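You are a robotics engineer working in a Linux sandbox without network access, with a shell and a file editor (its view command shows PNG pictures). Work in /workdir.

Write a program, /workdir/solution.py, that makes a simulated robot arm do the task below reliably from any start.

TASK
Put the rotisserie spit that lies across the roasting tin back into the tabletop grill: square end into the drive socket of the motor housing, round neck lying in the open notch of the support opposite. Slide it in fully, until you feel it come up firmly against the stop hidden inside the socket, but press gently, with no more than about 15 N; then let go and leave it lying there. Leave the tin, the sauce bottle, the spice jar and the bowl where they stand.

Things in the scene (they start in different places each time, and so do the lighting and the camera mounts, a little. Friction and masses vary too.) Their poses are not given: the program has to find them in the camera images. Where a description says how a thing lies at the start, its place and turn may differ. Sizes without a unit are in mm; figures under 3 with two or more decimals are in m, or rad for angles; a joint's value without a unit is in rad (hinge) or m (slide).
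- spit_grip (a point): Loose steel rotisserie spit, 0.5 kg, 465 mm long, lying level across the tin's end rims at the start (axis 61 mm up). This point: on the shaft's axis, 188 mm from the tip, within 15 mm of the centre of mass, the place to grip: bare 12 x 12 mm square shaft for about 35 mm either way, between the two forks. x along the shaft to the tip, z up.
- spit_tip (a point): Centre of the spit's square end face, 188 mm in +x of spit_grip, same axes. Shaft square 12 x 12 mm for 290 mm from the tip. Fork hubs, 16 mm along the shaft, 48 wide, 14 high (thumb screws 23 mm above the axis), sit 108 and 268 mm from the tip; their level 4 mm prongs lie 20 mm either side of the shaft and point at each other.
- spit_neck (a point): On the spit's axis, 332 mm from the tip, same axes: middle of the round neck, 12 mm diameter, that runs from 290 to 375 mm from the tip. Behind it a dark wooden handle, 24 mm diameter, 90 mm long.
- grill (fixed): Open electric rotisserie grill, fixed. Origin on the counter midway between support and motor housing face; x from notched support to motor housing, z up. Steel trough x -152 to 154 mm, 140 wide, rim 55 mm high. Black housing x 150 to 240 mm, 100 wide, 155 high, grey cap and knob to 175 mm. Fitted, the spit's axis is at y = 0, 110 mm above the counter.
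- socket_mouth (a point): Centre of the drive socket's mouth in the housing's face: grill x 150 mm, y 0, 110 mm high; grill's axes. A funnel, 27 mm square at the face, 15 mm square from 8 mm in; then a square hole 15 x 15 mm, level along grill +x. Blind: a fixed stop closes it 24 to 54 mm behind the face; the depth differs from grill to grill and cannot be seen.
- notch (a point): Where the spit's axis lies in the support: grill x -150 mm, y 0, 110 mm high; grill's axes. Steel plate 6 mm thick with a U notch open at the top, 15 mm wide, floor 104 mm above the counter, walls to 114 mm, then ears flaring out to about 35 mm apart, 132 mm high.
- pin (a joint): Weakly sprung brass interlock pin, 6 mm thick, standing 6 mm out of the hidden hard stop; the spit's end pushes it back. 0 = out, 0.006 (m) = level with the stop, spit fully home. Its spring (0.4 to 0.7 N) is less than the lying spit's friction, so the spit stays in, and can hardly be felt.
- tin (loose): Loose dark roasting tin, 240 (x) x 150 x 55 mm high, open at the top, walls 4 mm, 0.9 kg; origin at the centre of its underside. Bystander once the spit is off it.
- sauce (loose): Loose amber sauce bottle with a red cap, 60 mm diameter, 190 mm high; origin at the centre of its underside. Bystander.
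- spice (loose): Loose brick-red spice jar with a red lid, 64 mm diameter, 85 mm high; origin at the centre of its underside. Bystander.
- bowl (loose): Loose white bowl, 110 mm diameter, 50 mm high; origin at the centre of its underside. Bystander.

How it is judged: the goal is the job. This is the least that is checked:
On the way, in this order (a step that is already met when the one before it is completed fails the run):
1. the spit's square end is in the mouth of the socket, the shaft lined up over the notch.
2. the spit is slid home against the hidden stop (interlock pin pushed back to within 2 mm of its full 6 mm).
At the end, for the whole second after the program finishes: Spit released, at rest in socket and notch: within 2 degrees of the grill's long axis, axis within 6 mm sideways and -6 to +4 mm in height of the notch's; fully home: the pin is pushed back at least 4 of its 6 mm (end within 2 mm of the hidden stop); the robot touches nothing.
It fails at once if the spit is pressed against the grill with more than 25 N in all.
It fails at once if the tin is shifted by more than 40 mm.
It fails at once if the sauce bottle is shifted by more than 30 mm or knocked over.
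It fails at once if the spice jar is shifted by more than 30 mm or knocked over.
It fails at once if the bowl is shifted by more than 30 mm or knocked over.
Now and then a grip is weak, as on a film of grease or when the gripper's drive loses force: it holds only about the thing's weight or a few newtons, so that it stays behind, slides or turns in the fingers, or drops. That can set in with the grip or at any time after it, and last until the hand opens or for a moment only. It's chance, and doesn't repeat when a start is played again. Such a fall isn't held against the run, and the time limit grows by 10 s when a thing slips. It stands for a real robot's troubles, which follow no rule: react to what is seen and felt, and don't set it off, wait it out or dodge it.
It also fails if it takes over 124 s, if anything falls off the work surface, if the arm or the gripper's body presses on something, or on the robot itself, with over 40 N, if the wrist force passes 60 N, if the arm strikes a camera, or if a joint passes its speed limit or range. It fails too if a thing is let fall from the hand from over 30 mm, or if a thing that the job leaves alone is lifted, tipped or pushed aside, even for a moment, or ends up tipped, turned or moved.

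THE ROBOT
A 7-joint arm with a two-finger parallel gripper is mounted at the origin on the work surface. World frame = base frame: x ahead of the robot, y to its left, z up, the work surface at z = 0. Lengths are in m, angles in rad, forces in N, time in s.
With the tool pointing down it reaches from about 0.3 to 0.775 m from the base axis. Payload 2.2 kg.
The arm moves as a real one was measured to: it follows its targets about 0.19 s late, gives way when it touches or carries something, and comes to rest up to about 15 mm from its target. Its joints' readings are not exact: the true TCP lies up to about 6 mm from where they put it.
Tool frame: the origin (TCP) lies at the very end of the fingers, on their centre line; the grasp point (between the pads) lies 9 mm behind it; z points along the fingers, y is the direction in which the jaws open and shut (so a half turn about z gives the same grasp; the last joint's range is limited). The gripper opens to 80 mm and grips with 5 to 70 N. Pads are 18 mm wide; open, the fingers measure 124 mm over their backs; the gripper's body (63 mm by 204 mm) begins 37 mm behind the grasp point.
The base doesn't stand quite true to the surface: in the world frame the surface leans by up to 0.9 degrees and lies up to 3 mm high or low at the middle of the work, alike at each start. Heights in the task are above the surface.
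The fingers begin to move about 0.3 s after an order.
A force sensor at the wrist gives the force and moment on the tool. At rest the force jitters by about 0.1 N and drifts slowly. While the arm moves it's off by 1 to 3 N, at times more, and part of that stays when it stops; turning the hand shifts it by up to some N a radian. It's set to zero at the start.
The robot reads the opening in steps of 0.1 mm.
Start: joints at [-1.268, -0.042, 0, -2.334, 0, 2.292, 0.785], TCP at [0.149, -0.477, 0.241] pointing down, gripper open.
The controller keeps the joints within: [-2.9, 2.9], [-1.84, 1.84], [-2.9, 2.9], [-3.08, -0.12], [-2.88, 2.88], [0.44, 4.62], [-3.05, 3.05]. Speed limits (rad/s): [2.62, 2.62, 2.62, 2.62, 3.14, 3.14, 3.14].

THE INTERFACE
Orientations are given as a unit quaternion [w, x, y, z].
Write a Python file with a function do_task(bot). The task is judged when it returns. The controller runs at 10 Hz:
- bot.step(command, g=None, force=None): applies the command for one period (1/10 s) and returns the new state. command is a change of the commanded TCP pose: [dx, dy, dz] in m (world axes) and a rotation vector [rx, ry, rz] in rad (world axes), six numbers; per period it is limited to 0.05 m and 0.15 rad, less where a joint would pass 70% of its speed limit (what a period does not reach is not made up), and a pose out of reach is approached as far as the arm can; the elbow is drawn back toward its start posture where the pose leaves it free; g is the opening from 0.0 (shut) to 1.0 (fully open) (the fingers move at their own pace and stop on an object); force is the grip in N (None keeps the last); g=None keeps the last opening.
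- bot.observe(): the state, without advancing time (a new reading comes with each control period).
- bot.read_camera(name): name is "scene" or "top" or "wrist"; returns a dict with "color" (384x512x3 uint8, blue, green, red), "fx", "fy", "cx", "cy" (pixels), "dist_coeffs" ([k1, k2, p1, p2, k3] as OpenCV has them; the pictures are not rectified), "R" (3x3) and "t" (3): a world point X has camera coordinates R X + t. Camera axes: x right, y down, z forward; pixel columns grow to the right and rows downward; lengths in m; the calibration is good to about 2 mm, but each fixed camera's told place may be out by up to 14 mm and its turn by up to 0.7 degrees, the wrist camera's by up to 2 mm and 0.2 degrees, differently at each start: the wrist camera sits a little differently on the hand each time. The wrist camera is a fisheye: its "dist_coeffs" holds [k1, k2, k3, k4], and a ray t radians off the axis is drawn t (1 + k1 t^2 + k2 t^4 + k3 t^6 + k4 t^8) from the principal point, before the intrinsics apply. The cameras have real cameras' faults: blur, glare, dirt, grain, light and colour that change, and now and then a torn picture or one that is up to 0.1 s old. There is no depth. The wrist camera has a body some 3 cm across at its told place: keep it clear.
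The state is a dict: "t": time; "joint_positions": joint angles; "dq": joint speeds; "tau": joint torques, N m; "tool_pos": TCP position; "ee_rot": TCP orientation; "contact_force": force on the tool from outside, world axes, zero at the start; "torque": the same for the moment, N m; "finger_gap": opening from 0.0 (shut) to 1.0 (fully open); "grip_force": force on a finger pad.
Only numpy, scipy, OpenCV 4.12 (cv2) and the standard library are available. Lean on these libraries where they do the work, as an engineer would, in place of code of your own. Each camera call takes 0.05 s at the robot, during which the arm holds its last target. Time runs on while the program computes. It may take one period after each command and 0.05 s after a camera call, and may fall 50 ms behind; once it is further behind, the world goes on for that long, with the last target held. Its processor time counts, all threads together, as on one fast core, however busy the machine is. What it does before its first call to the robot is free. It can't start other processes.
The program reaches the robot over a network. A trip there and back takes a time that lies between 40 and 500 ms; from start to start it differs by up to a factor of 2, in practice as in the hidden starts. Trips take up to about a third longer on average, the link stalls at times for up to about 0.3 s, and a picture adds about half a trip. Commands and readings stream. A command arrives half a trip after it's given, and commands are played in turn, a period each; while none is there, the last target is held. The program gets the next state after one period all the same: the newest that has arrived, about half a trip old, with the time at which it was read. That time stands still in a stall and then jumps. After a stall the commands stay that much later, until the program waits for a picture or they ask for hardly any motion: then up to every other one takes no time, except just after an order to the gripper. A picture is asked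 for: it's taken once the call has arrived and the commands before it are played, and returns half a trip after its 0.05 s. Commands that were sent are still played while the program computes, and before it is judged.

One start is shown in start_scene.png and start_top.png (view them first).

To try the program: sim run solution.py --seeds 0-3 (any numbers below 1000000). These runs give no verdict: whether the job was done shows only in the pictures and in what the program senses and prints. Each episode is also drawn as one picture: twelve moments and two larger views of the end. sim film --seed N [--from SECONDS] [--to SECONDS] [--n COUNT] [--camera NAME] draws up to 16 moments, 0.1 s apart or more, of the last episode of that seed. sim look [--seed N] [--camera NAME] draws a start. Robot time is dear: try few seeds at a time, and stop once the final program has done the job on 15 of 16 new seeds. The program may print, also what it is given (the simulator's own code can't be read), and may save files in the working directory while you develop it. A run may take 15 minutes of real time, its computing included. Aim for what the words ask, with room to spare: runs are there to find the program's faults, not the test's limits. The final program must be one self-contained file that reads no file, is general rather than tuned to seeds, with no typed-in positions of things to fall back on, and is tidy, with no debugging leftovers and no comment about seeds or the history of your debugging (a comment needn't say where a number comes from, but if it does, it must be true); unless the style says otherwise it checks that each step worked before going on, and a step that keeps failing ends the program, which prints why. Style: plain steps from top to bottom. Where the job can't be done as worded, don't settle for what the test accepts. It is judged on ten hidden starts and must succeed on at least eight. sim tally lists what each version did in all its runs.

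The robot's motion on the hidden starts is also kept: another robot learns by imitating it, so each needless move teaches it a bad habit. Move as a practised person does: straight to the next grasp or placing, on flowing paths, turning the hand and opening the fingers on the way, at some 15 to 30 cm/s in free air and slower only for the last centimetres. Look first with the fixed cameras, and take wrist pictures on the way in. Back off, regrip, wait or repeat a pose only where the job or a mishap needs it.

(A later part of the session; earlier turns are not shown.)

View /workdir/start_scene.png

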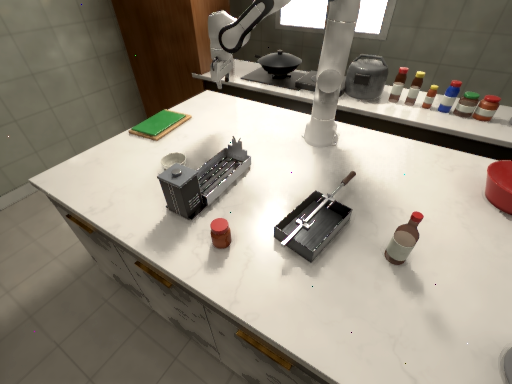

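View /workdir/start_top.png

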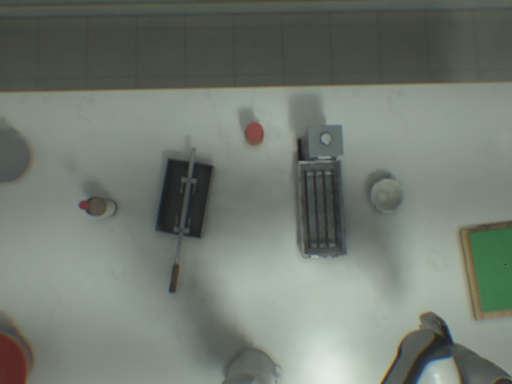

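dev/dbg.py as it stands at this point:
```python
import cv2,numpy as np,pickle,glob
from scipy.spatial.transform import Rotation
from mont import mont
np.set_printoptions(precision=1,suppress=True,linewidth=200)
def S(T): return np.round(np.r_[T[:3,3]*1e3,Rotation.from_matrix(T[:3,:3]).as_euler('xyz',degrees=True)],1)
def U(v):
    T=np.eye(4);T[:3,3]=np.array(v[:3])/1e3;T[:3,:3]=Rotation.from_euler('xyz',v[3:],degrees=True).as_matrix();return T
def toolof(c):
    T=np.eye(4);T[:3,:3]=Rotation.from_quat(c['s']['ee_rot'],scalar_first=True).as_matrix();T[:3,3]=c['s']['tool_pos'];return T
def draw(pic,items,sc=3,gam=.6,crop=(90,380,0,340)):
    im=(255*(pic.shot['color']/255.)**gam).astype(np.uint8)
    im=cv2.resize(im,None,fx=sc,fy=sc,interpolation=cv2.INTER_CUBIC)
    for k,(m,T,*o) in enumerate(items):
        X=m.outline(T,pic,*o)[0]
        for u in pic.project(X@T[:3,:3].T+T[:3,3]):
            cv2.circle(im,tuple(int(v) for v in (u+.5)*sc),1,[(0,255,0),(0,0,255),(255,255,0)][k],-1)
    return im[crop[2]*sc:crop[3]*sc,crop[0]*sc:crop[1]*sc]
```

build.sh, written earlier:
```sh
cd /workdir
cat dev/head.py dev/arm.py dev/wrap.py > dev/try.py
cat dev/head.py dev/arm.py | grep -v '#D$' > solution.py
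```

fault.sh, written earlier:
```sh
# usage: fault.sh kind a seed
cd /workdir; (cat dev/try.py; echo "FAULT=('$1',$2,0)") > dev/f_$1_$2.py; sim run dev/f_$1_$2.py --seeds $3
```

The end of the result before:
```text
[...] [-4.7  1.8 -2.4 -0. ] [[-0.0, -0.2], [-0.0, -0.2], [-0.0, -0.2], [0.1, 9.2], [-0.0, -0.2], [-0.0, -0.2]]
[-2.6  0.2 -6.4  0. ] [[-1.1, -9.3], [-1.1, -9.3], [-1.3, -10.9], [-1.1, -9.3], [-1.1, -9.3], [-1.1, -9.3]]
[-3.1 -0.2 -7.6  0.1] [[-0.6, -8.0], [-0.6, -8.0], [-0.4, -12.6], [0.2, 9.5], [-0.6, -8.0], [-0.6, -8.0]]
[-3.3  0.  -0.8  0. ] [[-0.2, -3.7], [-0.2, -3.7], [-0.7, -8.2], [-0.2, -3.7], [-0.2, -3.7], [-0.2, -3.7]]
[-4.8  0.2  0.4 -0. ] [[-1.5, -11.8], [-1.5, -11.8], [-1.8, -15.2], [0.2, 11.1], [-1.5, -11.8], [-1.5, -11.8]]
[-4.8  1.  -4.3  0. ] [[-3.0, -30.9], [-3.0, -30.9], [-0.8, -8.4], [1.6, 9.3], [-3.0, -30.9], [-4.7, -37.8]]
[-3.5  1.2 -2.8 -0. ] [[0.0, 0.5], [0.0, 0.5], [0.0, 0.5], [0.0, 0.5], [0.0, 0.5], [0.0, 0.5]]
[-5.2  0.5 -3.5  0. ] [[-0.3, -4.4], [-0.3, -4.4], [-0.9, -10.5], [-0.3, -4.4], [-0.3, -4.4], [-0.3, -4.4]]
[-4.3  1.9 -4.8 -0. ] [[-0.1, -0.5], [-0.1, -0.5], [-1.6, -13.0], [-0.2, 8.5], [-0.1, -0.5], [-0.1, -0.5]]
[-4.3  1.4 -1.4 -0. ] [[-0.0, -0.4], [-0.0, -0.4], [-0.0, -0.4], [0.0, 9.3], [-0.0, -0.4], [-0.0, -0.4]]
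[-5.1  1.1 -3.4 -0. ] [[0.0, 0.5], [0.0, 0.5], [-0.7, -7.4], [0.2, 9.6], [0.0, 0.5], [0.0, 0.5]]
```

```bash
cd /workdir && cat dev/head.py
```

```bash
cd /workdir && cat dev/arm.py; cat dev/t10.py; cat dev/build.sh dev/fault.sh; sim tally
```

```text
"""Put the rotisserie spit back into the grill.

The spit and the grill are found by fitting edge models, first to the fixed cameras' pictures and
then to wrist pictures taken on the way in. The spit goes in tip first with the handle a little
raised, is laid down into the notch, and is pushed home by feel.
"""
import itertools

import cv2
import numpy as np
from scipy.interpolate import BPoly
from scipy.spatial.transform import Rotation

MM = 1e-3
DEG = np.pi / 180


class Mishap(Exception):
    """A step did not work."""


# ---------------------------------------------------------------- poses (4 x 4 matrices)

inv = np.linalg.inv
norm = np.linalg.norm


def pose(x=0.0, y=0.0, z=0.0, roll=0.0, pitch=0.0, yaw=0.0):
    T = np.eye(4)
    T[:3, :3] = Rotation.from_euler("xyz", [roll, pitch, yaw]).as_matrix()
    T[:3, 3] = x, y, z
    return T


def shifted(T, d):
    """T moved by d = (translation, rotation vector) in its own axes; d may be a stack."""
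    D = np.tile(np.eye(4), d.shape[:-1] + (1, 1))
    D[..., :3, :3] = Rotation.from_rotvec(d[..., 3:]).as_matrix()
    D[..., :3, 3] = d[..., :3]
    return T @ D


def offset(A, B):
    """The d for which shifted(A, d) is B."""
    D = inv(A) @ B
    return np.r_[D[:3, 3], Rotation.from_matrix(D[:3, :3]).as_rotvec()]


def plus(T, d):
    """T moved by d = (translation, rotation vector) in world axes."""
    moved = T.copy()
    moved[:3, 3] += d[:3]
    moved[:3, :3] = Rotation.from_rotvec(d[3:]).as_matrix() @ T[:3, :3]
    return moved


def minus(A, B):
    """The d for which plus(B, d) is A."""
    return np.r_[A[:3, 3] - B[:3, 3], Rotation.from_matrix(A[:3, :3] @ B[:3, :3].T).as_rotvec()]


def raised(T, height):
    return pose(z=height) @ T


def apply(T, X):
    return X @ np.swapaxes(T[..., :3, :3], -1, -2) + (T[:3, 3] if T.ndim == 2 else T[:, None, :3, 3])


def angles(T):
    """Roll, pitch and yaw."""
    return Rotation.from_matrix(T[:3, :3]).as_euler("xyz")


def unit(v):
    return v / (norm(v, axis=-1, keepdims=True) + 1e-12)


def spread(x, y, z, roll, pitch, yaw):
    """Six numbers in mm and degrees, as m and rad."""
    return np.array([x * MM, y * MM, z * MM, roll * DEG, pitch * DEG, yaw * DEG])


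def grid(x=None, y=None, z=None, roll=None, pitch=None, yaw=None):
    """All shifts on a grid; an axis is given as (reach, step) in mm or degrees."""
    ticks = [np.arange(-a[0], a[0] + a[1] / 2, a[1]) if a else [0.0] for a in (x, y, z, roll, pitch, yaw)]
    return np.stack(np.meshgrid(*ticks), -1).reshape(-1, 6) * spread(1, 1, 1, 1, 1, 1)


# ---------------------------------------------------------------- pictures

class Picture:
    """A camera picture with its calibration and its brightness gradient."""

    def __init__(self, shot):
        self.shot = shot
        self.from_world = np.eye(4)
        self.from_world[:3, :3], self.from_world[:3, 3] = shot["R"], shot["t"]
        self.eye = inv(self.from_world)[:3, 3]
        grey = cv2.cvtColor(shot["color"], cv2.COLOR_BGR2GRAY).astype(np.float32)
        self.grey = cv2.GaussianBlur(grey, (0, 0), 0.8) / max(np.median(grey), 1)
        slope = np.dstack([cv2.Scharr(self.grey, -1, 1, 0), cv2.Scharr(self.grey, -1, 0, 1)]) / 32
        self.gradient = slope / np.sqrt(cv2.GaussianBlur(self.grey, (0, 0), 6) + 0.1)[..., None]
        self.in_front = []    # (model, pose) of whatever may hide the thing looked for

    def project(self, X):
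        """Pixels of world points, for arrays of any shape."""
        c, k = self.shot, self.shot["dist_coeffs"]
        P = apply(self.from_world, X).astype(np.float32)
        r = np.sqrt(P[..., 0] ** 2 + P[..., 1] ** 2) + 1e-9
        if len(k) == 4:
            a = np.arctan2(r, P[..., 2])
        else:
            a, k = r / np.maximum(P[..., 2], 0.01), [k[0], k[1], k[4], 0]
        s = a * a
        s = a * (1 + s * (k[0] + s * (k[1] + s * (k[2] + s * k[3])))) / r
        return np.stack([c["fx"] * s * P[..., 0] + c["cx"], c["fy"] * s * P[..., 1] + c["cy"]], -1)


def sample(image, uv):
    flat = uv.astype(np.float32).reshape(uv.shape[0], -1, 2)
    return cv2.remap(image, flat, None, cv2.INTER_LINEAR).reshape(uv.shape[:-1] + image.shape[2:])


# ---------------------------------------------------------------- edge models

class Model:
    """Points along a thing's edges, built from sizes in mm. The closer the points (step), the more
    an edge counts. A dark part is known to be darker than what lies behind it."""

    def __init__(self, origin=(0, 0, 0)):
        self.origin = np.array(origin)
        self.rows, self.solids = np.zeros((0, 14)), np.zeros((0, 2, 3))

    def edge(self, a, b, face1, face2, dark, step, radius=0):
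        a, b = (a - self.origin) * MM, (b - self.origin) * MM
        n = max(1, round(norm(b - a) / (step * MM)))
        rows = [np.r_[a + (i + 0.5) / n * (b - a), (b - a) / n, face1, face2, dark, radius * MM] for i in range(n)]
        self.rows = np.vstack([self.rows, rows])

    def line(self, a, b, step):
        self.edge(a, b, (0, 0, 1), (0, 0, -1), False, step)

    def rod(self, xs, y, z, radius, step):
        for r in (radius, -radius):
            self.edge((xs[0], y, z), (xs[1], y, z), (0, 0, 0), (0, 0, 0), False, step, r)

    def box(self, xs, ys, zs, step, dark=False, along=(0, 1, 2), solid=True):
        span = np.array([xs, ys, zs], float)
        for i, sj, sk in itertools.product(along, (0, 1), (0, 1)):
            j, k = (i + 1) % 3, (i + 2) % 3
            ends = span.T.copy()
            ends[:, j], ends[:, k] = span[j, sj], span[k, sk]
            self.edge(*ends, np.eye(3)[j] * (2 * sj - 1), np.eye(3)[k] * (2 * sk - 1), dark, step)
        if solid:
            self.solid(xs, ys, zs)

    def solid(self, xs, ys, zs):
        corners = np.sort(np.array([xs, ys, zs], float).T, axis=0) + [[0.3], [-0.3]]
        self.solids = np.vstack([self.solids, [(corners - self.origin) * MM]])

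    def hides(self, eye, X):
        """Which of the points X lie behind a solid, seen from eye (all in the model's axes)."""
        t = (self.solids[:, :, None] - X) / (eye - X + 1e-12)
        return (np.maximum(t.min(1).max(-1), 0) < np.minimum(t.max(1).min(-1), 1)).any(0)

    def outline(self, T, picture):
        """The outline that shows at pose T: points, their stretch of edge and outward normal in
        the picture, and whether they are dark."""
        X, along, face1, face2, dark, radius = np.split(self.rows, [3, 6, 9, 12, 13], axis=1)
        eye = apply(inv(T), picture.eye)
        side = unit(np.cross(along, eye - X)) * radius
        X = X + side
        uv, ahead, behind, outside = (picture.project(apply(T, X + d))
                                      for d in (0, along / 2, -along / 2, unit(face1 + face2 + side) * MM))
        tangent = ahead - behind
        normal = unit(tangent[:, ::-1] * [1, -1])
        normal *= np.where((normal * (outside - uv)).sum(1) < 0, -1, 1)[:, None]
        front1, front2 = (((eye - X) * face).sum(1) > 0 for face in (face1, face2))
        seen = ((front1 != front2) | (radius[:, 0] != 0)) & ~self.hides(eye, X)
        seen &= ((uv > 3) & (uv < np.array(picture.grey.shape[::-1]) - 4)).all(1)
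        for model, place in picture.in_front:
            seen &= ~model.hides(apply(inv(place), picture.eye), apply(inv(place) @ T, X))
        return X[seen], tangent[seen], normal[seen], dark[seen, 0] > 0


def spit_model():
    """Origin at the grip point, x towards the tip. Of the square parts only the top faces, less
    their bevel, are drawn: the sides are often as dark as the background."""
    m = Model()
    m.solid((-102, 188), (-6, 6), (-6, 6))
    for s in (-1, 1):
        m.line((-102, 5.7 * s, 6), (188, 5.7 * s, 6), step=12)
        m.solid((72 * s, 88 * s), (-24, 24), (-7, 7))
        for t in (-1, 1):
            m.line((80 * s + 7.6 * t, -23, 7), (80 * s + 7.6 * t, 23, 7), step=3)
            m.line((73 * s, 23.6 * t, 7), (87 * s, 23.6 * t, 7), step=3)
            m.rod((38 * s, 70 * s), 20 * t, 0, 2, step=8)
    m.line((188, -5, 6), (188, 5, 6), step=3)
    m.rod((-187, -102), 0, 0, 6, step=12)
    m.rod((-277, -187), 0, 0, 12, step=8)
    m.line((-187, -9, 9), (-187, 9, 9), step=4)
    m.line((-277, -8, 8), (-277, 8, 8), step=4)
    return m


def tin_model():
    """Origin in the middle of the tin, at the height of the axis of a spit that lies on it."""
    m = Model(origin=(0, 0, 61))
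    m.box((-120, 120), (-75, 75), (0, 55), step=6, dark=True)
    return m


def grill_model():
    """Built in the grill's axes; the origin is then put at the socket's mouth."""
    m = Model(origin=(150, 0, 110))
    m.box((-152, 149), (-67, 67), (4, 55), step=14, dark=True, solid=False)               # trough
    m.box((158.5, 241), (-50, 50), (55, 153), step=6, dark=True, along=[2], solid=False)  # housing
    m.box((151.5, 244.5), (-51.5, 51.5), (153.5, 161.5), step=4)                          # cap
    m.box((160, 243), (-65.5, 65.5), (0, 5), step=12, dark=True)                          # foot
    m.box((-153, -147), (-49, 49), (55, 79), step=8, dark=True, along=[1, 2])             # support
    m.box((-153, -147), (-24, 24), (79, 114), step=8, dark=True, along=[2])
    m.solid((158.5, 241), (-50, 50), (0, 155))
    for s in (-1, 1):
        m.solid((-152, 150), (66 * s, 70 * s), (0, 55))                                   # trough walls
        m.solid((147 * s, 151 * s), (-70, 70), (0, 55))
        m.line((150, 22.6 * s, 87), (150, 22.6 * s, 133), step=4)                         # socket block
        m.line((150, -23, 110 + 22.6 * s), (150, 23, 110 + 22.6 * s), step=4)
        for y in (15, 44.5):
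            m.rod((-110, 110), y * s, 24, 4, step=30)                                     # heating rods
    return m


def hand_model(opening):
    """The gripper, only as something that hides things from the wrist camera."""
    m = Model()
    m.solid((-24, 24), (-102, 102), (-85, -46))
    for s in (-1, 1):
        m.solid((-12, 12), (s * (opening * 40 - 1), s * (opening * 40 + 22)), (-46, 1))
    return m


SPIT, TIN, GRILL = spit_model(), tin_model(), grill_model()


# ---------------------------------------------------------------- fitting the models

def strength(slope, dark):
    """The gradient across an edge, squashed to 0..1."""
    slope = np.where(dark, np.maximum(slope, 0), np.abs(slope))
    return slope / (slope + 0.03)


def matches(model, T, picture, poses, blur, points=120):
    """Some points of the outline at T, and how well each lies on an edge at each of the poses."""
    X, _, normal, dark = model.outline(T, picture)
    if len(X) < 10:
        return np.zeros((1, 3)), np.zeros((len(poses), 1))
    keep = np.linspace(0, len(X) - 1, min(points, len(X))).astype(int)
    gradient = sample(cv2.GaussianBlur(picture.gradient, (0, 0), blur), picture.project(apply(poses, X[keep])))
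    (gx, gy), (nx, ny) = np.moveaxis(gradient, -1, 0), normal[keep].T.astype(np.float32)
    across, askew = gx * nx + gy * ny, gx * ny - gy * nx
    return X[keep], strength(across, dark[keep]) * (across ** 2 / (across ** 2 + 6 * askew ** 2 + 1e-9))


def crossings(model, T, picture):
    """For each point of the outline: how it moves across its edge as the pose shifts (pixels per m
    or rad), and the places (pixels) and weights of the picture's edges near it."""
    X, tangent, normal, dark = model.outline(T, picture)
    reach = np.arange(-8, 8.1, 0.5)
    if len(X) < 10:
        return np.zeros((1, 6)), reach[None, 1:-1], 0 * reach[None, 1:-1]
    uv = picture.project(apply(T, X))
    J = ((picture.project(apply(shifted(T, np.eye(6) * MM), X)) - uv) * normal).sum(-1).T / MM
    comb = (uv[:, None, None] + reach[:, None, None] * normal[:, None, None]
            + np.array([-0.33, 0, 0.33])[:, None] * tangent[:, None, None])
    s = strength((sample(picture.gradient, comb).mean(2) * normal[:, None]).sum(-1), dark[:, None])
    left, mid, right = s[:, :-2], s[:, 1:-1], s[:, 2:]
    peak = (mid > left) & (mid >= right)
    return J, reach[1:-1] + 0.25 * (right - left) / np.where(peak, 2 * mid - left - right, 1), peak * mid ** 2


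def refine(model, T, pictures, prior, sigma):
    """Pull the pose T onto the pictures' edges; sigma says how far it may stray from prior.
    Returns the pose and its quality: the share of the outline that lies on an edge."""
    for width in (2.5, 1.5, 1.2, 1.0):
        J, place, weight = map(np.concatenate, zip(*(crossings(model, T, p) for p in pictures)))
        d, pull = np.zeros(6), offset(T, prior)
        for _ in range(6):
            w = weight * np.exp(-0.5 * ((place - (J @ d)[:, None]) / width) ** 2)
            w /= w.sum(1, keepdims=True) + 0.08
            d = np.linalg.solve((J.T * w.sum(1)) @ J / 2 + np.diag(sigma ** -2),
                                J.T @ (w * place).sum(1) / 2 + pull / sigma ** 2)
        T = shifted(T, d)
    return T, w.sum(1).mean()


def fit(model, guess, pictures, sigma, *grids):
    """The best pose near guess, and its quality: a search and a fine fit for each grid, coarse to fine."""
    T = guess
    for i, shifts in enumerate(grids):
        poses = shifted(T, shifts)
        score = sum(matches(model, T, p, poses, blur=len(grids) - i)[1].mean(1) for p in pictures)
        T, quality = refine(model, poses[score.argmax()], pictures, guess, sigma)
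    return T, quality


def dark_rectangles(top, length, width, count):
    """Poses on the counter of the likeliest dark rectangles (sizes in mm) at the rims' height."""
    n, cell = 260, 4 * MM
    ticks = (np.arange(n) - n / 2) * cell
    x, y = np.meshgrid(ticks + top.eye[0], ticks + top.eye[1])
    plan = sample(np.log(top.grey + 0.06), top.project(np.dstack([x, y, np.full_like(x, 55 * MM)])))
    a, b = round(length * MM / cell / 2), round(width * MM / cell / 2)
    found = []
    for angle in range(-90, 90, 3):
        M = cv2.getRotationMatrix2D((n / 2, n / 2), angle, 1)
        turned = cv2.warpAffine(plan, M, (n, n), borderMode=cv2.BORDER_REPLICATE)
        ends = cv2.blur(np.clip(cv2.Sobel(turned, -1, 1, 0, ksize=5), -8, 8), (1, 2 * b + 1))
        sides = cv2.blur(np.clip(cv2.Sobel(turned, -1, 0, 1, ksize=5), -8, 8), (2 * a + 1, 1))
        score = a * (np.roll(sides, -b, 0) - np.roll(sides, b, 0)) + b * (np.roll(ends, -a, 1) - np.roll(ends, a, 1))
        for _ in range(count):
            _, best, _, at = cv2.minMaxLoc(score)
            cv2.circle(score, at, 30, 0, -1)
            found.append((best, (cv2.invertAffineTransform(M) @ [*at, 1] - n / 2) * cell + top.eye[:2], angle))
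    kept = []
    for _, xy, angle in sorted(found, key=lambda f: -f[0]):
        if all(norm(xy - T[:2, 3]) > 0.12 for T in kept):
            kept.append(pose(*xy, yaw=angle * DEG))
    return kept[:count]


def find_level(model, size, on_rectangle, top, scene):
    """Pose and quality of a level thing that sits at about on_rectangle on a dark rectangle."""
    level = spread(50, 50, 0.1, 0.01, 0.01, 10)
    results = []
    for rectangle, yaw in itertools.product(dark_rectangles(top, *size, count=2), (0, np.pi)):
        guess = rectangle @ pose(yaw=yaw) @ on_rectangle
        A, a = fit(model, guess, [top], level, grid(x=(60, 6), y=(32, 4), yaw=(8, 2)))
        B, b = fit(model, A, [scene], level, grid(x=(40, 4), y=(40, 4)))
        results.append((shifted(A, offset(A, B) / 3), (a + b) / 2))
    return max(results, key=lambda r: r[1])


def whole_spit(T, picture, poses):
    """Scores of spit poses that are high only if every part matches, as the grill's rods do not."""
    X, match = matches(SPIT, T, picture, poses, blur=1.2, points=130)
    x, y, _ = X.T / MM
    hub = np.abs(np.abs(x) - 80) < 8.5
    across = hub & (np.abs(y) < 22)
    parts = [across & (x > 80), across & (0 < x) & (x < 80), across & (x < 0), hub & ~across,
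             ~hub & (np.abs(y) < 8), ~hub & (np.abs(y) > 15), x < -187]
    return np.exp(np.mean([np.log(match[:, p].mean(1) + 0.02) if p.any() else np.full(len(poses), -1.5) for p in parts], 0))


def brown_bars(picture, near, count):
    """Level poses, 60 mm up, of the brown patches most like the handle of a spit at about near."""
    cell = 2 * MM
    plane = pose(*near[:2, 3], 0.06, yaw=angles(near)[2]) @ pose(x=-0.42, y=-0.22)
    x, y = np.meshgrid(np.arange(190) * cell, np.arange(220) * cell)
    blue, green, red = np.moveaxis(sample(picture.shot["color"].astype(np.float32),
                                          picture.project(apply(plane, np.dstack([x, y, 0 * x])))), -1, 0)
    brown = cv2.GaussianBlur((2 * red - green - blue) / (red + green + blue + 40), (0, 0), 1.5)
    brown = cv2.morphologyEx(brown, cv2.MORPH_TOPHAT, np.ones((25, 1), np.uint8))    # only what is narrow
    bar, bars = cv2.blur(brown, (31, 7)), []
    for _ in range(count):
        _, level, _, (u, v) = cv2.minMaxLoc(bar)
        cv2.circle(bar, (u, v), 35, 0, -1)
        window = np.hypot(x - u * cell, y - v * cell) < 75 * MM
        m = cv2.moments((window & (brown > 0.6 * level)).astype(np.uint8))
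        if m["m00"] > 0:
            bars.append(plane @ pose(m["m10"] / m["m00"] * cell, m["m01"] / m["m00"] * cell,
                                     yaw=np.arctan2(2 * m["mu11"], m["mu20"] - m["mu02"]) / 2))
    return bars


def find_fallen(picture, near):
    """Pose and score of a spit that lies anyhow below the wrist camera: first its handle, by
    colour, then the height and direction at which the rest matches the edges."""
    results = [(near, 0.0)]
    for bar in brown_bars(picture, near, count=2):
        ray = bar[:3, 3] - picture.eye
        handles = np.array([plus(bar, np.r_[ray * (z - bar[2, 3]) / ray[2], 0, 0, 0]) for z in np.arange(0.01, 0.16, 0.01)])
        from_handle = pose(x=232 * MM)
        poses = shifted(handles[:, None], grid(x=(6, 6), pitch=(21, 3), yaw=(12, 0.75))).reshape(-1, 4, 4) @ from_handle
        tip_height = poses[:, 2, 3] + 188 * MM * poses[:, 2, 0]
        poses = poses[(tip_height > -0.015) & (tip_height < 0.2)]
        for i in np.argsort(-whole_spit(bar @ from_handle, picture, poses))[:10]:
            T, _ = refine(SPIT, poses[i], [picture], poses[i], spread(10, 5, 10, 5, 4, 2))
            results.append((T, whole_spit(T, picture, T[None])[0]))
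    if DEBUG: print([(S(T).tolist(),round(float(q),2)) for T,q in sorted(results,key=lambda r:-r[1])[:2]],np.round([r[1] for r in results],2).tolist()) #D
    return max(results, key=lambda r: r[1])
DEBUG=0 #D
```

```text
# ---------------------------------------------------------------- the arm

class Arm:
    """Steers a point fixed to the hand. The arm stops short of its targets, so a trim is learnt
    from the readings and added to them."""

    SCALE = np.repeat([1.0, 0.2], 3)    # m per m, m per rad
    SAG = 1.2 * MM                      # per N

    def __init__(self, bot):
        self.bot = bot
        self.read(bot.observe())
        self.point = np.eye(4)
        self.goal = self.sent = self.tool
        self.trail, self.trims = [self.goal], [np.zeros(6)]
        self.opening = 1.0

    def read(self, state):
        self.state, self.time = state, state["t"]
        self.tool = np.eye(4)
        self.tool[:3, :3] = Rotation.from_quat(state["ee_rot"], scalar_first=True).as_matrix()
        self.tool[:3, 3] = state["tool_pos"]
        self.force = np.array(state["contact_force"])
        self.gap = state["finger_gap"] * 80 * MM

    @property
    def at(self):
        return self.tool @ self.point

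    def steer(self, point):
        """From now on goals are poses of this frame, given in the tool's frame."""
        self.goal = self.goal @ inv(self.point) @ point
        self.point, self.trail = point, [self.goal]
        self.trims = [minus(self.sent @ point, self.goal)]

    def step(self, goal, learn=1.0):
        """One period towards goal; learn (a number, or a matrix) scales what the trim takes in."""
        self.goal, self.trail = goal, self.trail[-8:] + [goal]
        trim, before = self.trims[-1], self.time
        target = plus(goal, trim) @ inv(self.point)
        self.read(self.bot.step(minus(target, self.sent), self.opening, GRIP_FORCE))
        self.sent = target
        if self.time > before:
            # The arm lags, so its error is taken from the nearest point of the recent path,
            # less the trim that has not had time to act.
            off = np.array([minus(T, self.at) for T in self.trail]) * self.SCALE
            legs = np.diff(off, axis=0)
            u = np.clip(-(off[:-1] * legs).sum(1) / ((legs ** 2).sum(1) + 1e-12), 0, 1)
            near = off[:-1] + u[:, None] * legs
            error = np.clip(near[norm(near, axis=1).argmin()], -8 * MM, 8 * MM) / self.SCALE
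            change = np.repeat([0.3, 0.1], 3) * (error - (trim - self.trims[0]))
            trim = np.clip((trim + np.dot(learn, change)) * self.SCALE, -0.02, 0.02) / self.SCALE
        self.trims = self.trims[-6:] + [trim]

    def path(self, goal, via=(), speed=0.25):
        """Goals, one per period, along a Bezier curve with the control points via."""
        start, u = self.goal, np.linspace(0, 1, 100)
        curve = BPoly(np.array([start[:3, 3], *via, goal[:3, 3]])[:, None], [0, 1])(u)
        length = np.r_[0, norm(np.diff(curve, axis=0), axis=1).cumsum()] + u * 1e-9
        turn = minus(goal, start)[3:]
        seconds = max(length[-1] / speed + 0.6 * min(1, length[-1] / 0.08) ** 0.5, norm(turn) / 0.6, 0.3)
        t = np.arange(0.05, seconds, 0.1)
        pace = np.sin(np.minimum(np.minimum(t, seconds - t) / 0.8, 1) * np.pi / 2)
        for w in np.interp(pace.cumsum() / pace.sum() * length[-1], length, u):
            T = plus(start, np.r_[0, 0, 0, turn * w * w * (3 - 2 * w)])
            T[:3, 3] = [np.interp(w, u, c) for c in curve.T]
            yield T

    def move(self, goal, via=(), speed=0.15, learn=1.0, check=lambda: None):
        """A move whose end must be exact."""
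        for T in self.path(goal, via, speed):
            self.step(T, learn)
            check()

    def travel(self, goal, via=(), speed=0.25, load=0.0, check=lambda: None):
        """A move through free air. The old trim fades, leaving one for the sag under the load (N)."""
        for T in self.path(goal, via, speed):
            self.trims = [0.8 * self.trims[-1] + 0.2 * np.array([0, 0, load * self.SAG, 0, 0, 0])]
            self.step(T, learn=0)
            check()

    def slow_down(self):
        """Hold the goal until the arm will have stopped by the time a picture is taken."""
        for _ in range(12):
            before, then = self.tool, self.time
            self.step(self.goal, learn=0)
            if norm(minus(self.tool, before)[:3]) < 0.06 * (self.time - then):
                return

    def look(self, camera="wrist"):
        picture = Picture(self.bot.read_camera(camera))
        self.read(self.bot.observe())
        if camera == "wrist":
            picture.in_front.append((hand_model(self.state["finger_gap"]), self.tool))
        return picture


# ---------------------------------------------------------------- the steps

GRIP_FORCE = 70
OPEN = 0.45                             # wide enough for the shaft, narrow enough for the tin
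WEIGHT = 4.9                            # N
PRESS = 8.5                             # N against the stop
GRASP = pose(z=-9 * MM, roll=np.pi)     # the spit in the tool's frame, when gripped as planned
TIP = pose(x=188 * MM)                  # the tip in the spit's frame
HUB = pose(x=80 * MM)                   # the fork hub under the wrist camera
LOOK = pose(x=60 * MM, z=105 * MM)      # where the tip is, from the socket, when the camera sees the socket
ENTRY_PITCH = 5 * DEG                   # keeps the shaft above the notch until the tip is in
AIMS = [(0, 0), (0, 5), (0, -5), (5, 0), (-5, 0)]    # mm beside and above the socket, should the tip miss
ATTEMPTS = 5


def survey(arm):
    """Poses of the spit and the socket, from the fixed cameras."""
    for _ in range(3):
        top, scene = arm.look("top"), arm.look("scene")
        spit, spit_quality = find_level(SPIT, (240, 150), pose(x=-25 * MM, z=61 * MM), top, scene)
        socket, grill_quality = find_level(GRILL, (380, 140), pose(x=110 * MM, z=110 * MM), top, scene)
        print('survey',S(spit),round(spit_quality,2),S(socket),round(grill_quality,2)) #D
        if spit_quality > 0.6 and grill_quality > 0.5:
            return spit, socket
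    raise Mishap("the fixed cameras do not show the spit and the grill")


def hover(spit):
    return raised(spit @ pose(x=-15 * MM), 0.1)


def swing_over(arm, spit):
    """From the start to over the spit, in an arc round the base that stays above the grill."""
    arm.steer(GRASP)
    arm.opening = OPEN
    here, there = arm.goal[:3, 3], hover(spit)[:3, 3]
    bend = 4 / 3 * np.tan((np.arctan2(there[1], there[0]) - np.arctan2(here[1], here[0])) / 4)
    leave = here + bend * np.cross([0, 0, 1], here)
    arrive = there - 0.6 * bend * np.cross([0, 0, 1], there) + [0, 0, 0.11]
    arm.travel(hover(spit), [leave, arrive], speed=0.28)
    arm.slow_down()


def sight_on_tin(arm, spit):
    """The spit's exact pose, from just above it. The tin's outline gives the height and slope best."""
    for _ in range(2):
        picture = arm.look()
        seen, quality = fit(SPIT, spit, [picture], spread(30, 30, 8, 0.3, 0.3, 3),
                            grid(x=(36, 3), y=(36, 2), yaw=(2, 1)), grid(x=(3, 1), y=(2, 1), z=(6, 1.5)))
        tin, tin_quality = fit(TIN, seen @ pose(x=25 * MM), [picture], spread(40, 40, 8, 1, 1, 10),
                               grid(x=(30, 5), y=(24, 3), yaw=(8, 2)), grid(z=(6, 2)))
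        print(arm.time,'spit',S(seen),round(quality,2),'tin',S(tin),round(tin_quality,2)) #D
        if quality > 0.5:
            return shifted(tin, offset(tin, seen) * [1, 1, 0.5, 0, 0, 1]) if tin_quality > 0.6 else seen
    raise Mishap("the spit is not where the fixed cameras put it")


def check_clear(arm, free):
    if norm(arm.force - free) > 12:
        raise Mishap("the hand ran into something")


def holding(arm):
    return arm.opening == 0 and 8 * MM < arm.gap < 19 * MM


def check_held(arm):
    if not holding(arm):
        raise Mishap("the spit is not in the fingers")


def close(arm):
    """Shut the fingers. True if they have stopped with their full force."""
    arm.opening, pressing = 0.0, 0
    for tick in range(30):
        before = arm.time
        arm.step(arm.goal, learn=tick < 5)
        pressing += arm.time > before and arm.gap < 19 * MM and arm.state["grip_force"] > 1
        if pressing == 3 or arm.gap < 8 * MM:
            break
    return arm.state["grip_force"] > 0.8 * GRIP_FORCE or not holding(arm)


def release(arm, opening):
    arm.opening = opening
    for _ in range(30):
        arm.step(arm.goal, learn=0)
        if arm.gap > 15 * MM:
            return
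    raise Mishap("the fingers do not open")


def grip(arm, spit, goal, speed):
    """Go down to goal and close on the shaft. Returns the spit's pose in the tool's frame."""
    free = arm.force
    arm.move(goal, [raised(goal, 0.1)[:3, 3], raised(goal, 0.05)[:3, 3]], speed, check=lambda: check_clear(arm, free))
    for _ in range(25):
        if (np.abs(offset(goal, arm.at)[:3]) < np.array([9, 6, 10]) * MM).all():
            break
        arm.step(goal)
        check_clear(arm, free)
    for _ in range(3):
        if close(arm):
            break
        print("The grip is weak; gripping again.")
        release(arm, 0.25)
    print(arm.time,'grip',S(inv(spit)@arm.at),round(arm.gap*1e3,1),round(arm.state['grip_force']),arm.force) #D
    check_held(arm)
    held = shifted(GRASP, offset(arm.at, spit) * [1, 0, 1, 0, 1, 0])
    arm.steer(held @ TIP)
    return held


def carry(arm, socket):
    """Up and across, to where the wrist camera sees the socket."""
    here, there = arm.goal[:3, 3], (socket @ LOOK)[:3, 3]
    top = there[2] + 0.02
    if abs(apply(inv(socket), here)[1]) < 0.15:    # close to the housing: rise clear of it first
        via = [np.r_[here[:2], top], np.r_[here[:2] - 0.04 * socket[:2, 0], top], np.r_[here[:2], top]]
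    else:
        via = [np.r_[here[:2], top], np.r_[(here[:2] + there[:2]) / 2, top]]
    arm.travel(socket @ LOOK, via, load=WEIGHT, check=lambda: check_held(arm))
    arm.slow_down()


def sight_held(arm, picture, held):
    """The spit's pose in the tool's frame: checked, and searched afresh if it has slipped."""
    check_held(arm)
    expected = arm.tool @ held
    seen, quality = fit(SPIT, expected, [picture], spread(5, 2, 3, 0.3, 0.2, 0.3), grid(x=(8, 1), y=(3, 1), z=(3, 1)))
    print(arm.time,'held',S(inv(GRASP)@held),S(inv(arm.tool@GRASP)@seen),round(quality,2),arm.force,round(arm.state['grip_force'])) #D
    if quality < 0.72 or abs(offset(expected @ HUB, seen @ HUB)[2]) > 4.5 * MM:
        slipped, better = fit(SPIT, arm.tool @ GRASP, [picture], spread(30, 2, 3, 0.3, 15, 0.3),
                              grid(x=(32, 2), y=(2, 2), z=(6, 3), pitch=(21, 1.5)), grid(x=(2, 1), y=(2, 1), z=(2, 1)))
        print('   slipped?',S(inv(arm.tool@GRASP)@slipped),round(better,2)) #D
        if better > quality + 0.03:
            seen, quality = slipped, better
    if quality < 0.62:
        raise Mishap("the spit has turned in the fingers")
    held = inv(arm.tool) @ seen
    arm.steer(held @ TIP)
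    return held


def sight_socket(arm, picture, socket, held):
    """The socket's exact pose, from above it."""
    for _ in range(2):
        picture.in_front.append((SPIT, arm.tool @ held))
        seen, quality = fit(GRILL, socket, [picture], spread(30, 30, 8, 0.4, 0.5, 1),
                            grid(x=(33, 3), y=(33, 2.2), z=(6, 6)), grid(x=(4, 1), y=(2, 1), z=(6, 2)))
        print('socket',S(seen),round(quality,2),'tip',S(inv(seen)@arm.at)) #D
        if quality > 0.5:
            return seen
        picture = arm.look()
    raise Mishap("the wrist camera does not show the socket")


def sideways(socket):
    """The matrix that removes from a trim its part along the socket's axis."""
    M = np.eye(6)
    M[:3, :3] -= np.outer(socket[:3, 0], socket[:3, 0])
    return M


def line_up(arm, socket, free):
    """Back past the housing and down, ending with the tip heading for the mouth."""
    def check():
        check_held(arm)
        check_clear(arm, free)

    via = apply(socket, np.array([[-42, 0, 110], [-45, 0, 5]]) * MM)
    arm.move(socket @ pose(x=-4 * MM, pitch=ENTRY_PITCH), via, learn=sideways(socket), check=check)


def slide_in(arm, socket, free, pitch):
    """Feed the tip in, lay the neck into the notch and push. True if the spit came up firmly against
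    something. The target never leads the hand by more than lead, which bounds the force however
    late the readings are."""
    asked = apply(inv(socket), plus(arm.goal, arm.trims[-1])[:3, 3])[0]
    arm.trims = [sideways(socket) @ trim for trim in arm.trims]
    lead, give, dragged, firm, history = 22 * MM, np.zeros(2), 0.0, False, []
    for tick in range(150):
        check_held(arm)
        depth, *aside = apply(inv(socket), arm.at[:3, 3])
        force = (arm.force - free) @ socket[:3, :3]
        push = -force[0]
        if tick%3==0: print('  ',round(arm.time,2),round(asked*1e3,1),round(lead*1e3,1),round(pitch/DEG,1),give*1e3,S(inv(socket)@arm.at),force,round(arm.state['grip_force'])) #D
        if history and push > 3 and depth > 15 * MM:
            dragged += depth - history[-1][1]
        history.append((arm.time, depth, push))
        recent = np.array([h for h in history if h[0] > arm.time - 0.45])
        stalled = np.ptp(recent[:, 0]) > 0.25 and np.ptp(recent[:, 1]) < 0.8 * MM
        pressing = stalled and asked > depth + lead - 2 * MM
        firm = pressing and recent[-3:, 2].min() > PRESS - 2 and (pitch <= 0 or pitch == ENTRY_PITCH)
        if firm or dragged > 10 * MM or depth > 64 * MM:
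            break

        if pressing or push > PRESS + 2:
            lead = np.clip(lead + (0.25 * (PRESS - push) if push > 2.5 else 0.3) * MM, 8 * MM, 36 * MM)
        if depth > 4 * MM or pitch < ENTRY_PITCH:
            pitch -= 0.8 * DEG    # runs on below zero while the arm catches up
        if depth > 0:    # yield to whatever socket and notch do beyond bearing some of the weight
            give += 0.35 * MM * (force[1:] - np.clip(force[1:], [-1.5, -1], [1.5, 3.5]))
        advance = 3 * MM * (1 if depth > -2 * MM or asked < 0 else np.clip(2 - norm(aside) / (3 * MM), 0, 1))
        asked = min(asked + advance, depth + lead, 35 * MM if pitch > -1.5 * DEG else np.inf)
        arm.step(socket @ pose(asked, *give, pitch=max(pitch, 0)), learn=sideways(socket) * (depth < 0))
    print('  ',round(arm.time,2),'end',firm,round(dragged*1e3,1),S(inv(socket)@arm.at),force) #D
    for x in np.linspace(asked, min(asked, depth + 8 * MM), 3)[1:]:    # ease off without drawing back
        arm.step(socket @ pose(x, *give, pitch=max(pitch, 0)), learn=0)
    return firm


def tip_depth(arm, socket):
    return apply(inv(socket), arm.at[:3, 3])[0]


def back_out(arm, socket):
    """Away from the housing's face and up again to look."""
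    arm.move(socket @ pose(x=-12 * MM, pitch=ENTRY_PITCH + 2 * DEG), speed=0.05, learn=0)
    via = apply(socket, np.array([[-40, 0, 15], [-42, 0, 110]]) * MM)
    arm.travel(socket @ LOOK, via, speed=0.14, load=WEIGHT, check=lambda: check_held(arm))
    arm.slow_down()


def enter(arm, socket, held):
    """From above the housing into the socket. Returns whether the stop was felt, and socket and held as last seen."""
    for y, z in AIMS:
        picture, free = arm.look(), arm.force
        held = sight_held(arm, picture, held)
        socket = sight_socket(arm, picture, socket, held)
        aim = socket @ pose(y=y * MM, z=z * MM)
        line_up(arm, aim, free)
        firm = slide_in(arm, aim, free, ENTRY_PITCH)
        held = sight_held(arm, arm.look(), held)
        if tip_depth(arm, socket) > 16 * MM:
            return firm, aim, held
        print("the tip did not go into the socket")
        back_out(arm, socket)
    raise Mishap("the tip keeps missing the socket")


def let_go(arm, held):
    """Open and rise. Between a fork's prongs there is room to open only a little."""
    arm.steer(GRASP)
    release(arm, OPEN if abs(offset(GRASP, held)[0]) < 22 * MM else 0.22)
    _, _, yaw = angles(arm.goal)
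    arm.travel(pose(*arm.goal[:2, 3], arm.goal[2, 3] + 0.1, yaw=yaw), speed=0.2)
    arm.slow_down()


def check_seated(arm, socket, spit):
    """The spit must lie in socket and notch, as deep as when it was pressed home."""
    seen, quality = fit(SPIT, spit, [arm.look()], spread(9, 5, 4, 1, 0.7, 2), grid(x=(10, 2), y=(6, 1.5), z=(6, 2)))
    tip, notch = apply(inv(socket) @ seen, np.array([[188, 0, 0], [-144, 0, 0]]) * MM)
    print(arm.time,'final',tip*1e3,notch*1e3,S(inv(spit)@seen),round(quality,2)) #D
    if quality < 0.5 or offset(spit, seen)[0] < -6 * MM or max(norm(tip[1:]), norm(notch[1:])) > 12 * MM:
        raise Mishap("the spit does not lie home in the grill")


def put_back(arm, rest):
    """Lay a spit that sits badly in the fingers back on the tin, whose rims level it."""
    arm.steer(GRASP)
    here = arm.goal[:3, 3]
    arm.travel(raised(rest, 0.03), [np.r_[here[:2], 0.26], np.r_[rest[:2, 3], 0.26]], speed=0.2, load=WEIGHT,
               check=lambda: check_held(arm))
    arm.travel(rest, speed=0.05)
    arm.slow_down()
    let_go(arm, GRASP)


def find_again(arm, near):
    """Look for the spit from high up round where it was last, then from close by and to one side,
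    and fit both pictures together."""
    arm.steer(GRASP)
    arm.opening = 1.0 if arm.goal[2, 3] > 0.17 else OPEN
    for back, left in ((0.11, 0), (0.14, 0.08), (0.08, -0.08)):
        high = pose(*near[:2, 3], 0.34, yaw=angles(near)[2]) @ pose(x=-back, y=left)
        arm.travel(high, [np.r_[arm.goal[:2, 3], 0.32]])
        arm.slow_down()
        far = arm.look()
        spit, score = find_fallen(far, near)
        print(arm.time,'fallen',S(spit),round(score,2)) #D
        if score > 0.37:
            break
    else:
        raise Mishap("the spit is not to be seen")

    arm.opening = OPEN
    spit = spit @ pose(roll=-angles(spit)[0])
    side = -np.sign(apply(inv(spit), far.eye)[1]) * 0.04 + 0.02
    close_by = pose(*spit[:2, 3], max(spit[2, 3] + 0.11, 0.17), yaw=angles(spit)[2]) @ pose(x=-0.015, y=side)
    arm.travel(close_by, [np.r_[close_by[:2, 3], 0.3]], speed=0.2)
    arm.slow_down()
    pictures = [far, arm.look()]
    spit, quality = max((fit(SPIT, spit @ pose(roll=roll * DEG), pictures, spread(15, 10, 20, 8, 6, 3),
                             grid(x=(9, 3), y=(8, 2), z=(21, 3), pitch=(6, 2)))
                         for roll in (0, -30, 30)), key=lambda r: r[1])
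    print(arm.time,'again',S(spit),round(quality,2)) #D
    if quality < 0.58:
        raise Mishap("the spit is not to be seen from close by")
    return spit @ pose(roll=-angles(spit)[0])


def grasp_for(spit, socket, rest):
    """Where to grip a spit that may lie on the counter: there the fingertips must stay clear of
    it, and the hand lean away from the grill or the tin if one is alongside."""
    if spit[2, 3] > 25 * MM:
        return spit
    middles = np.array([(socket @ pose(x=-0.15))[:3, 3], rest[:3, 3]])
    beside = min(apply(inv(spit), middles)[:, 1], key=abs)
    return raised(spit, 5 * MM) @ pose(roll=np.sign(beside) * 10 * DEG * (abs(beside) < 0.19))


def do_task(bot):
    arm = Arm(bot)
    try:
        rest, socket = survey(arm)
    except Mishap as why:
        print("Giving up:", why)
        return
    swing_over(arm, rest)

    for attempt in range(ATTEMPTS):
        try:
            if attempt == 0:
                spit = rest = sight_on_tin(arm, rest)
            else:
                if holding(arm):
                    put_back(arm, rest)
                spit = find_again(arm, arm.tool @ GRASP)

            free = arm.force - [0, 0, WEIGHT]
            held = grip(arm, spit, grasp_for(spit, socket, rest), speed=0.08 if attempt else 0.16)

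            tip = apply(inv(socket), (spit @ TIP)[:3, 3])
            if tip[0] > 8 * MM and norm(tip[1:]) < 15 * MM:    # still in the socket after a slip
                firm = slide_in(arm, arm.at @ pose(x=-tip[0]), free, pitch=-2 * DEG)
                held = sight_held(arm, arm.look(), held)
            else:
                carry(arm, socket)
                firm, socket, held = enter(arm, socket, held)

            spit = arm.tool @ held
            let_go(arm, held)
            if not firm:
                raise Mishap("the stop was not felt firmly")
            check_seated(arm, socket, spit)
            print("The spit is home.")
            return
        except Mishap as why:
            print(f"Attempt {attempt + 1} failed:", why)
    print("Giving up after", ATTEMPTS, "attempts.")
import sys;sys.path.insert(0,'.');sys.path.insert(0,'dev')
from solution import *
from dbg import *
import time
class A:
    opening=0;gap=.012
    def steer(s,p):pass
rng=np.random.default_rng(0)
for f in sorted(glob.glob('data/v[23]/r_*')):
    C=pickle.load(open(f,'rb'))['pics']
    for c in C[3:5]:
        if not .13<c['s']['finger_gap']<.16: continue
        p=Picture(c);a=A();a.tool=toolof(c);p.in_front=[(hand_model(c['s']['finger_gap']),a.tool)]
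        h=sight_held(a,p,GRASP@pose(-.003,0,-.002));o=[]
        for d in (pose(.015),pose(-.022),pose(pitch=4*DEG),pose(pitch=-5*DEG),pose(.005,0,.003,pitch=-12*DEG),pose(pitch=14*DEG)):
            try: o.append(S(inv(h@TIP)@sight_held(a,p,h@d)@TIP)[[0,2]].tolist())
            except Mishap: o.append('M')
        print(S(inv(GRASP)@h)[[0,1,2,4]],o)
cd /workdir
cat dev/head.py dev/arm.py dev/wrap.py > dev/try.py
cat dev/head.py dev/arm.py | grep -v '#D$' > solution.py
# usage: fault.sh kind a seed
cd /workdir; (cat dev/try.py; echo "FAULT=('$1',$2,0)") > dev/f_$1_$2.py; sim run dev/f_$1_$2.py --seeds $3
version 1, dev/grab.py: 4 runs, on seeds 1-4; peak wrist force 0 N, highest fall 0 mm, largest shift of a thing to be left alone 0 mm
version 2, dev/e1.py: 2 runs, on seeds 3-4; peak wrist force 1 N, highest fall 0 mm, largest shift of a thing to be left alone 0 mm
version 3, dev/try.py: 2 runs, on seeds 3-4; peak wrist force 17 N, highest fall 0 mm, largest shift of a thing to be left alone 0 mm
version 4, dev/try.py: 4 runs, on seeds 1-4; peak wrist force 9 N, highest fall 8 mm, largest shift of a thing to be left alone 0 mm
version 5, dev/try.py: 4 runs, on seeds 1-4; peak wrist force 19 N, highest fall 6 mm, largest shift of a thing to be left alone 0 mm
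version 6, dev/try.py: 4 runs, on seeds 2,5-7; peak wrist force 10 N, highest fall 0 mm, largest shift of a thing to be left alone 0 mm
version 7, dev/try.py: 2 runs, on seeds 8-9; peak wrist force 16 N, highest fall 0 mm, largest shift of a thing to be left alone 0 mm
version 8, dev/f_drop_29.py: 1 runs, on seeds 10; peak wrist force 51 N, highest fall 146 mm, largest shift of a thing to be left alone 0 mm
version 9, dev/f_drop_42.py: 1 runs, on seeds 11; peak wrist force 12 N, highest fall 30 mm, largest shift of a thing to be left alone 0 mm
The program as it stands hasn't run.
```

```bash
cd /workdir && cat > dev/t11.py <<'E'
import sys;sys.path.insert(0,'.');sys.path.insert(0,'dev')
from solution import *
from dbg import *
for f in sorted(glob.glob('data/v[23]/r_*')):
    C=pickle.load(open(f,'rb'))['pics']
    for c in C[3:5]:
        if not .13<c['s']['finger_gap']<.16: continue
        p=Picture(c);tool=toolof(c);p.in_front=[(hand_model(c['s']['finger_gap']),tool)]
        h,q=fit(SPIT, tool@GRASP, [p], spread(5, 2, 3, 0.3, 0.2, 0.3), grid(x=(8, 1), y=(3, 1), z=(5, 1)))
        o=[]
        for d in (pose(),pose(.015),pose(-.022),pose(pitch=4*DEG),pose(pitch=-5*DEG),pose(.005,0,.003,pitch=-12*DEG),pose(pitch=14*DEG),pose(z=.004)):
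            e=h@d
            a,qa=fit(SPIT, e, [p], spread(5, 2, 3, 0.3, 0.2, 0.3), grid(x=(8, 1), y=(3, 1), z=(3, 1)))
            b,qb=fit(SPIT, e, [p], spread(30, 2, 1, 0.3, 15, 0.3), grid(x=(32, 2), y=(1.5,1.5), pitch=(21, 1)), grid(x=(3, 1), y=(1, 1), pitch=(2, .5)))
            o.append('%5.1f %.2f|%5.1f %.2f'%(S(inv(h@TIP)@a@TIP)[2],qa,S(inv(h@TIP)@b@TIP)[2],qb))
        print(S(inv(tool@GRASP)@h)[[0,2]],'  '.join(o))
E
python3 dev/t11.py
```

```text
[-3.1 -3.6]  -0.1 0.83| -0.7 0.83    0.5 0.64| -0.8 0.83    0.0 0.56| -0.6 0.83   -8.4 0.81| -0.7 0.83   10.7 0.78| -0.7 0.83   34.8 0.53| -4.0 0.82  -45.4 0.58| -0.8 0.83   -0.1 0.83| -4.9 0.82
[-2.  -1.8]  -0.1 0.80| -0.5 0.80   -0.7 0.63| -0.6 0.80    1.1 0.59| -0.5 0.80   -7.9 0.79| -0.6 0.80    9.7 0.74| -0.5 0.80   37.5 0.51| -3.5 0.79  -33.4 0.68| -0.6 0.80   -0.0 0.80| -4.4 0.80
[-5.2 -0.2]   0.0 0.84|  0.2 0.84   -0.0 0.63|-37.3 0.78   -1.9 0.59|  0.2 0.84   -8.8 0.80|  0.2 0.84   11.2 0.77|  0.3 0.84   38.6 0.56| -2.5 0.84  -40.6 0.78|  0.2 0.84    0.1 0.84|-38.4 0.78
[-4.9 -3.2]  -0.2 0.70| -0.6 0.70   -4.4 0.54| -0.7 0.70   -5.3 0.58| -0.6 0.70   -8.1 0.70| -0.6 0.70    8.0 0.71| -0.6 0.70   36.7 0.52| -3.6 0.70  -39.1 0.66| -0.7 0.70   -0.1 0.70| -4.5 0.70
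[-6.6  2.5]  -0.0 0.85| -0.8 0.85    2.7 0.65| -0.9 0.85   -3.1 0.64| -0.7 0.85   -8.1 0.83| -0.8 0.85   11.6 0.79| -0.8 0.85   38.3 0.51| -3.3 0.86  -38.3 0.66| -0.9 0.85   -0.0 0.85| -4.1 0.86
[-5.1  4.8]  -1.6 0.77| -1.4 0.77    0.3 0.63| -1.4 0.77   -4.6 0.64| -1.5 0.77   -9.3 0.65| -1.5 0.77   18.7 0.67|-21.6 0.70   43.0 0.59| -4.5 0.75  -43.9 0.66| -1.6 0.77   -1.5 0.77| -6.1 0.73
[-5.5 -2.9]  -0.0 0.79|  0.2 0.79    0.6 0.55|  0.3 0.79   -5.8 0.60|  0.2 0.79   -9.1 0.77|  0.2 0.79    9.4 0.74|  0.3 0.79   43.0 0.53| -2.9 0.78  -46.9 0.60|  0.1 0.79    0.0 0.79| -3.9 0.77
[-4.7 -2.3]  -0.2 0.73| -0.3 0.73   -2.1 0.55| -0.3 0.73   -5.8 0.57| -0.3 0.73  -11.5 0.68| -0.3 0.73    9.1 0.74| -0.3 0.73   38.1 0.54| -3.1 0.71  -40.1 0.54| -0.4 0.73   -0.0 0.73| -4.5 0.72
[-2.6 -6.3]  -0.2 0.86| -6.9 0.87    0.7 0.69| -7.2 0.87   -1.3 0.69| -6.5 0.86  -11.0 0.87| -6.8 0.86    9.6 0.82| -6.8 0.87   42.7 0.50| -9.6 0.86  -39.6 0.78| -7.3 0.87   -0.1 0.85| -9.4 0.85
[-3.1 -7.4]  -2.4 0.79| -5.0 0.78   -2.7 0.69| -5.3 0.78   -1.9 0.68| -4.5 0.78  -12.6 0.78| -5.0 0.78    9.3 0.77| -5.0 0.78   40.2 0.57| -7.7 0.79  -35.3 0.75| -5.1 0.78   -2.1 0.79| -8.4 0.79
[-3.3 -0.8]  -0.1 0.78| -1.3 0.78   -0.7 0.59| -1.5 0.78   -5.4 0.63| -1.2 0.78   -8.2 0.78| -1.4 0.78    9.6 0.72| -1.3 0.78   37.5 0.54| -4.8 0.78  -40.0 0.65| -1.4 0.78   -0.1 0.78| -5.7 0.78
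[-4.8  0.5]   0.0 0.73|-54.2 0.67   -0.8 0.64|-58.4 0.67    0.8 0.61|-51.0 0.66  -15.3 0.69|-54.3 0.67   11.0 0.75|  1.2 0.73   42.5 0.53| -3.7 0.73  -41.5 0.65|-54.4 0.67    0.2 0.73| -4.8 0.72
[-4.8 -4.2]  -0.3 0.79|-25.1 0.76    5.2 0.61| -1.0 0.79   -0.7 0.61|-21.4 0.76   -8.5 0.77|-25.1 0.76    9.3 0.72| -0.9 0.79   37.8 0.53| -4.1 0.77  -37.7 0.74|-25.2 0.76   -0.1 0.79| -5.5 0.77
[-3.5 -2.8]  -0.1 0.74|  0.0 0.74   -0.1 0.57| -0.0 0.74   -3.3 0.55|  0.0 0.74  -15.2 0.66| -0.0 0.74    9.7 0.70|  0.0 0.74   36.6 0.50| -3.4 0.75  -38.0 0.69| -0.1 0.74   -0.0 0.74| -4.5 0.75
[-5.2 -3.4]  -0.2 0.79| -1.6 0.79    5.4 0.60| -1.8 0.79    1.4 0.61| -1.4 0.79   -7.9 0.80| -1.6 0.79   10.4 0.72| -1.6 0.79   43.2 0.50| -4.7 0.80  -35.1 0.66| -1.7 0.79   -0.1 0.79| -5.5 0.80
[-4.3 -4.6]  -0.2 0.72|  0.2 0.72    4.8 0.59|-14.0 0.67   -4.5 0.55|  0.3 0.72  -13.1 0.71|  0.1 0.72    8.4 0.75|  0.1 0.72   38.9 0.54| -2.9 0.69  -43.0 0.66|  0.1 0.72   -0.1 0.71| -3.9 0.68
[-4.3 -1.3]  -0.1 0.81|  0.1 0.81   -2.9 0.54|  0.2 0.81   -0.4 0.57|  0.1 0.81   -8.0 0.75|  0.1 0.81    9.3 0.79|  0.1 0.81   34.2 0.58| -2.9 0.79  -48.9 0.54|  0.1 0.81   -0.0 0.81| -3.9 0.78
[-5.1 -3.3]  -0.1 0.78|  0.5 0.78    5.9 0.62|  0.6 0.78   -5.6 0.58|  0.5 0.78   -7.5 0.77|  0.5 0.78    9.5 0.78|  0.6 0.78   34.3 0.60| -3.4 0.78  -51.0 0.60|  0.4 0.78    0.0 0.78| -4.5 0.77
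```

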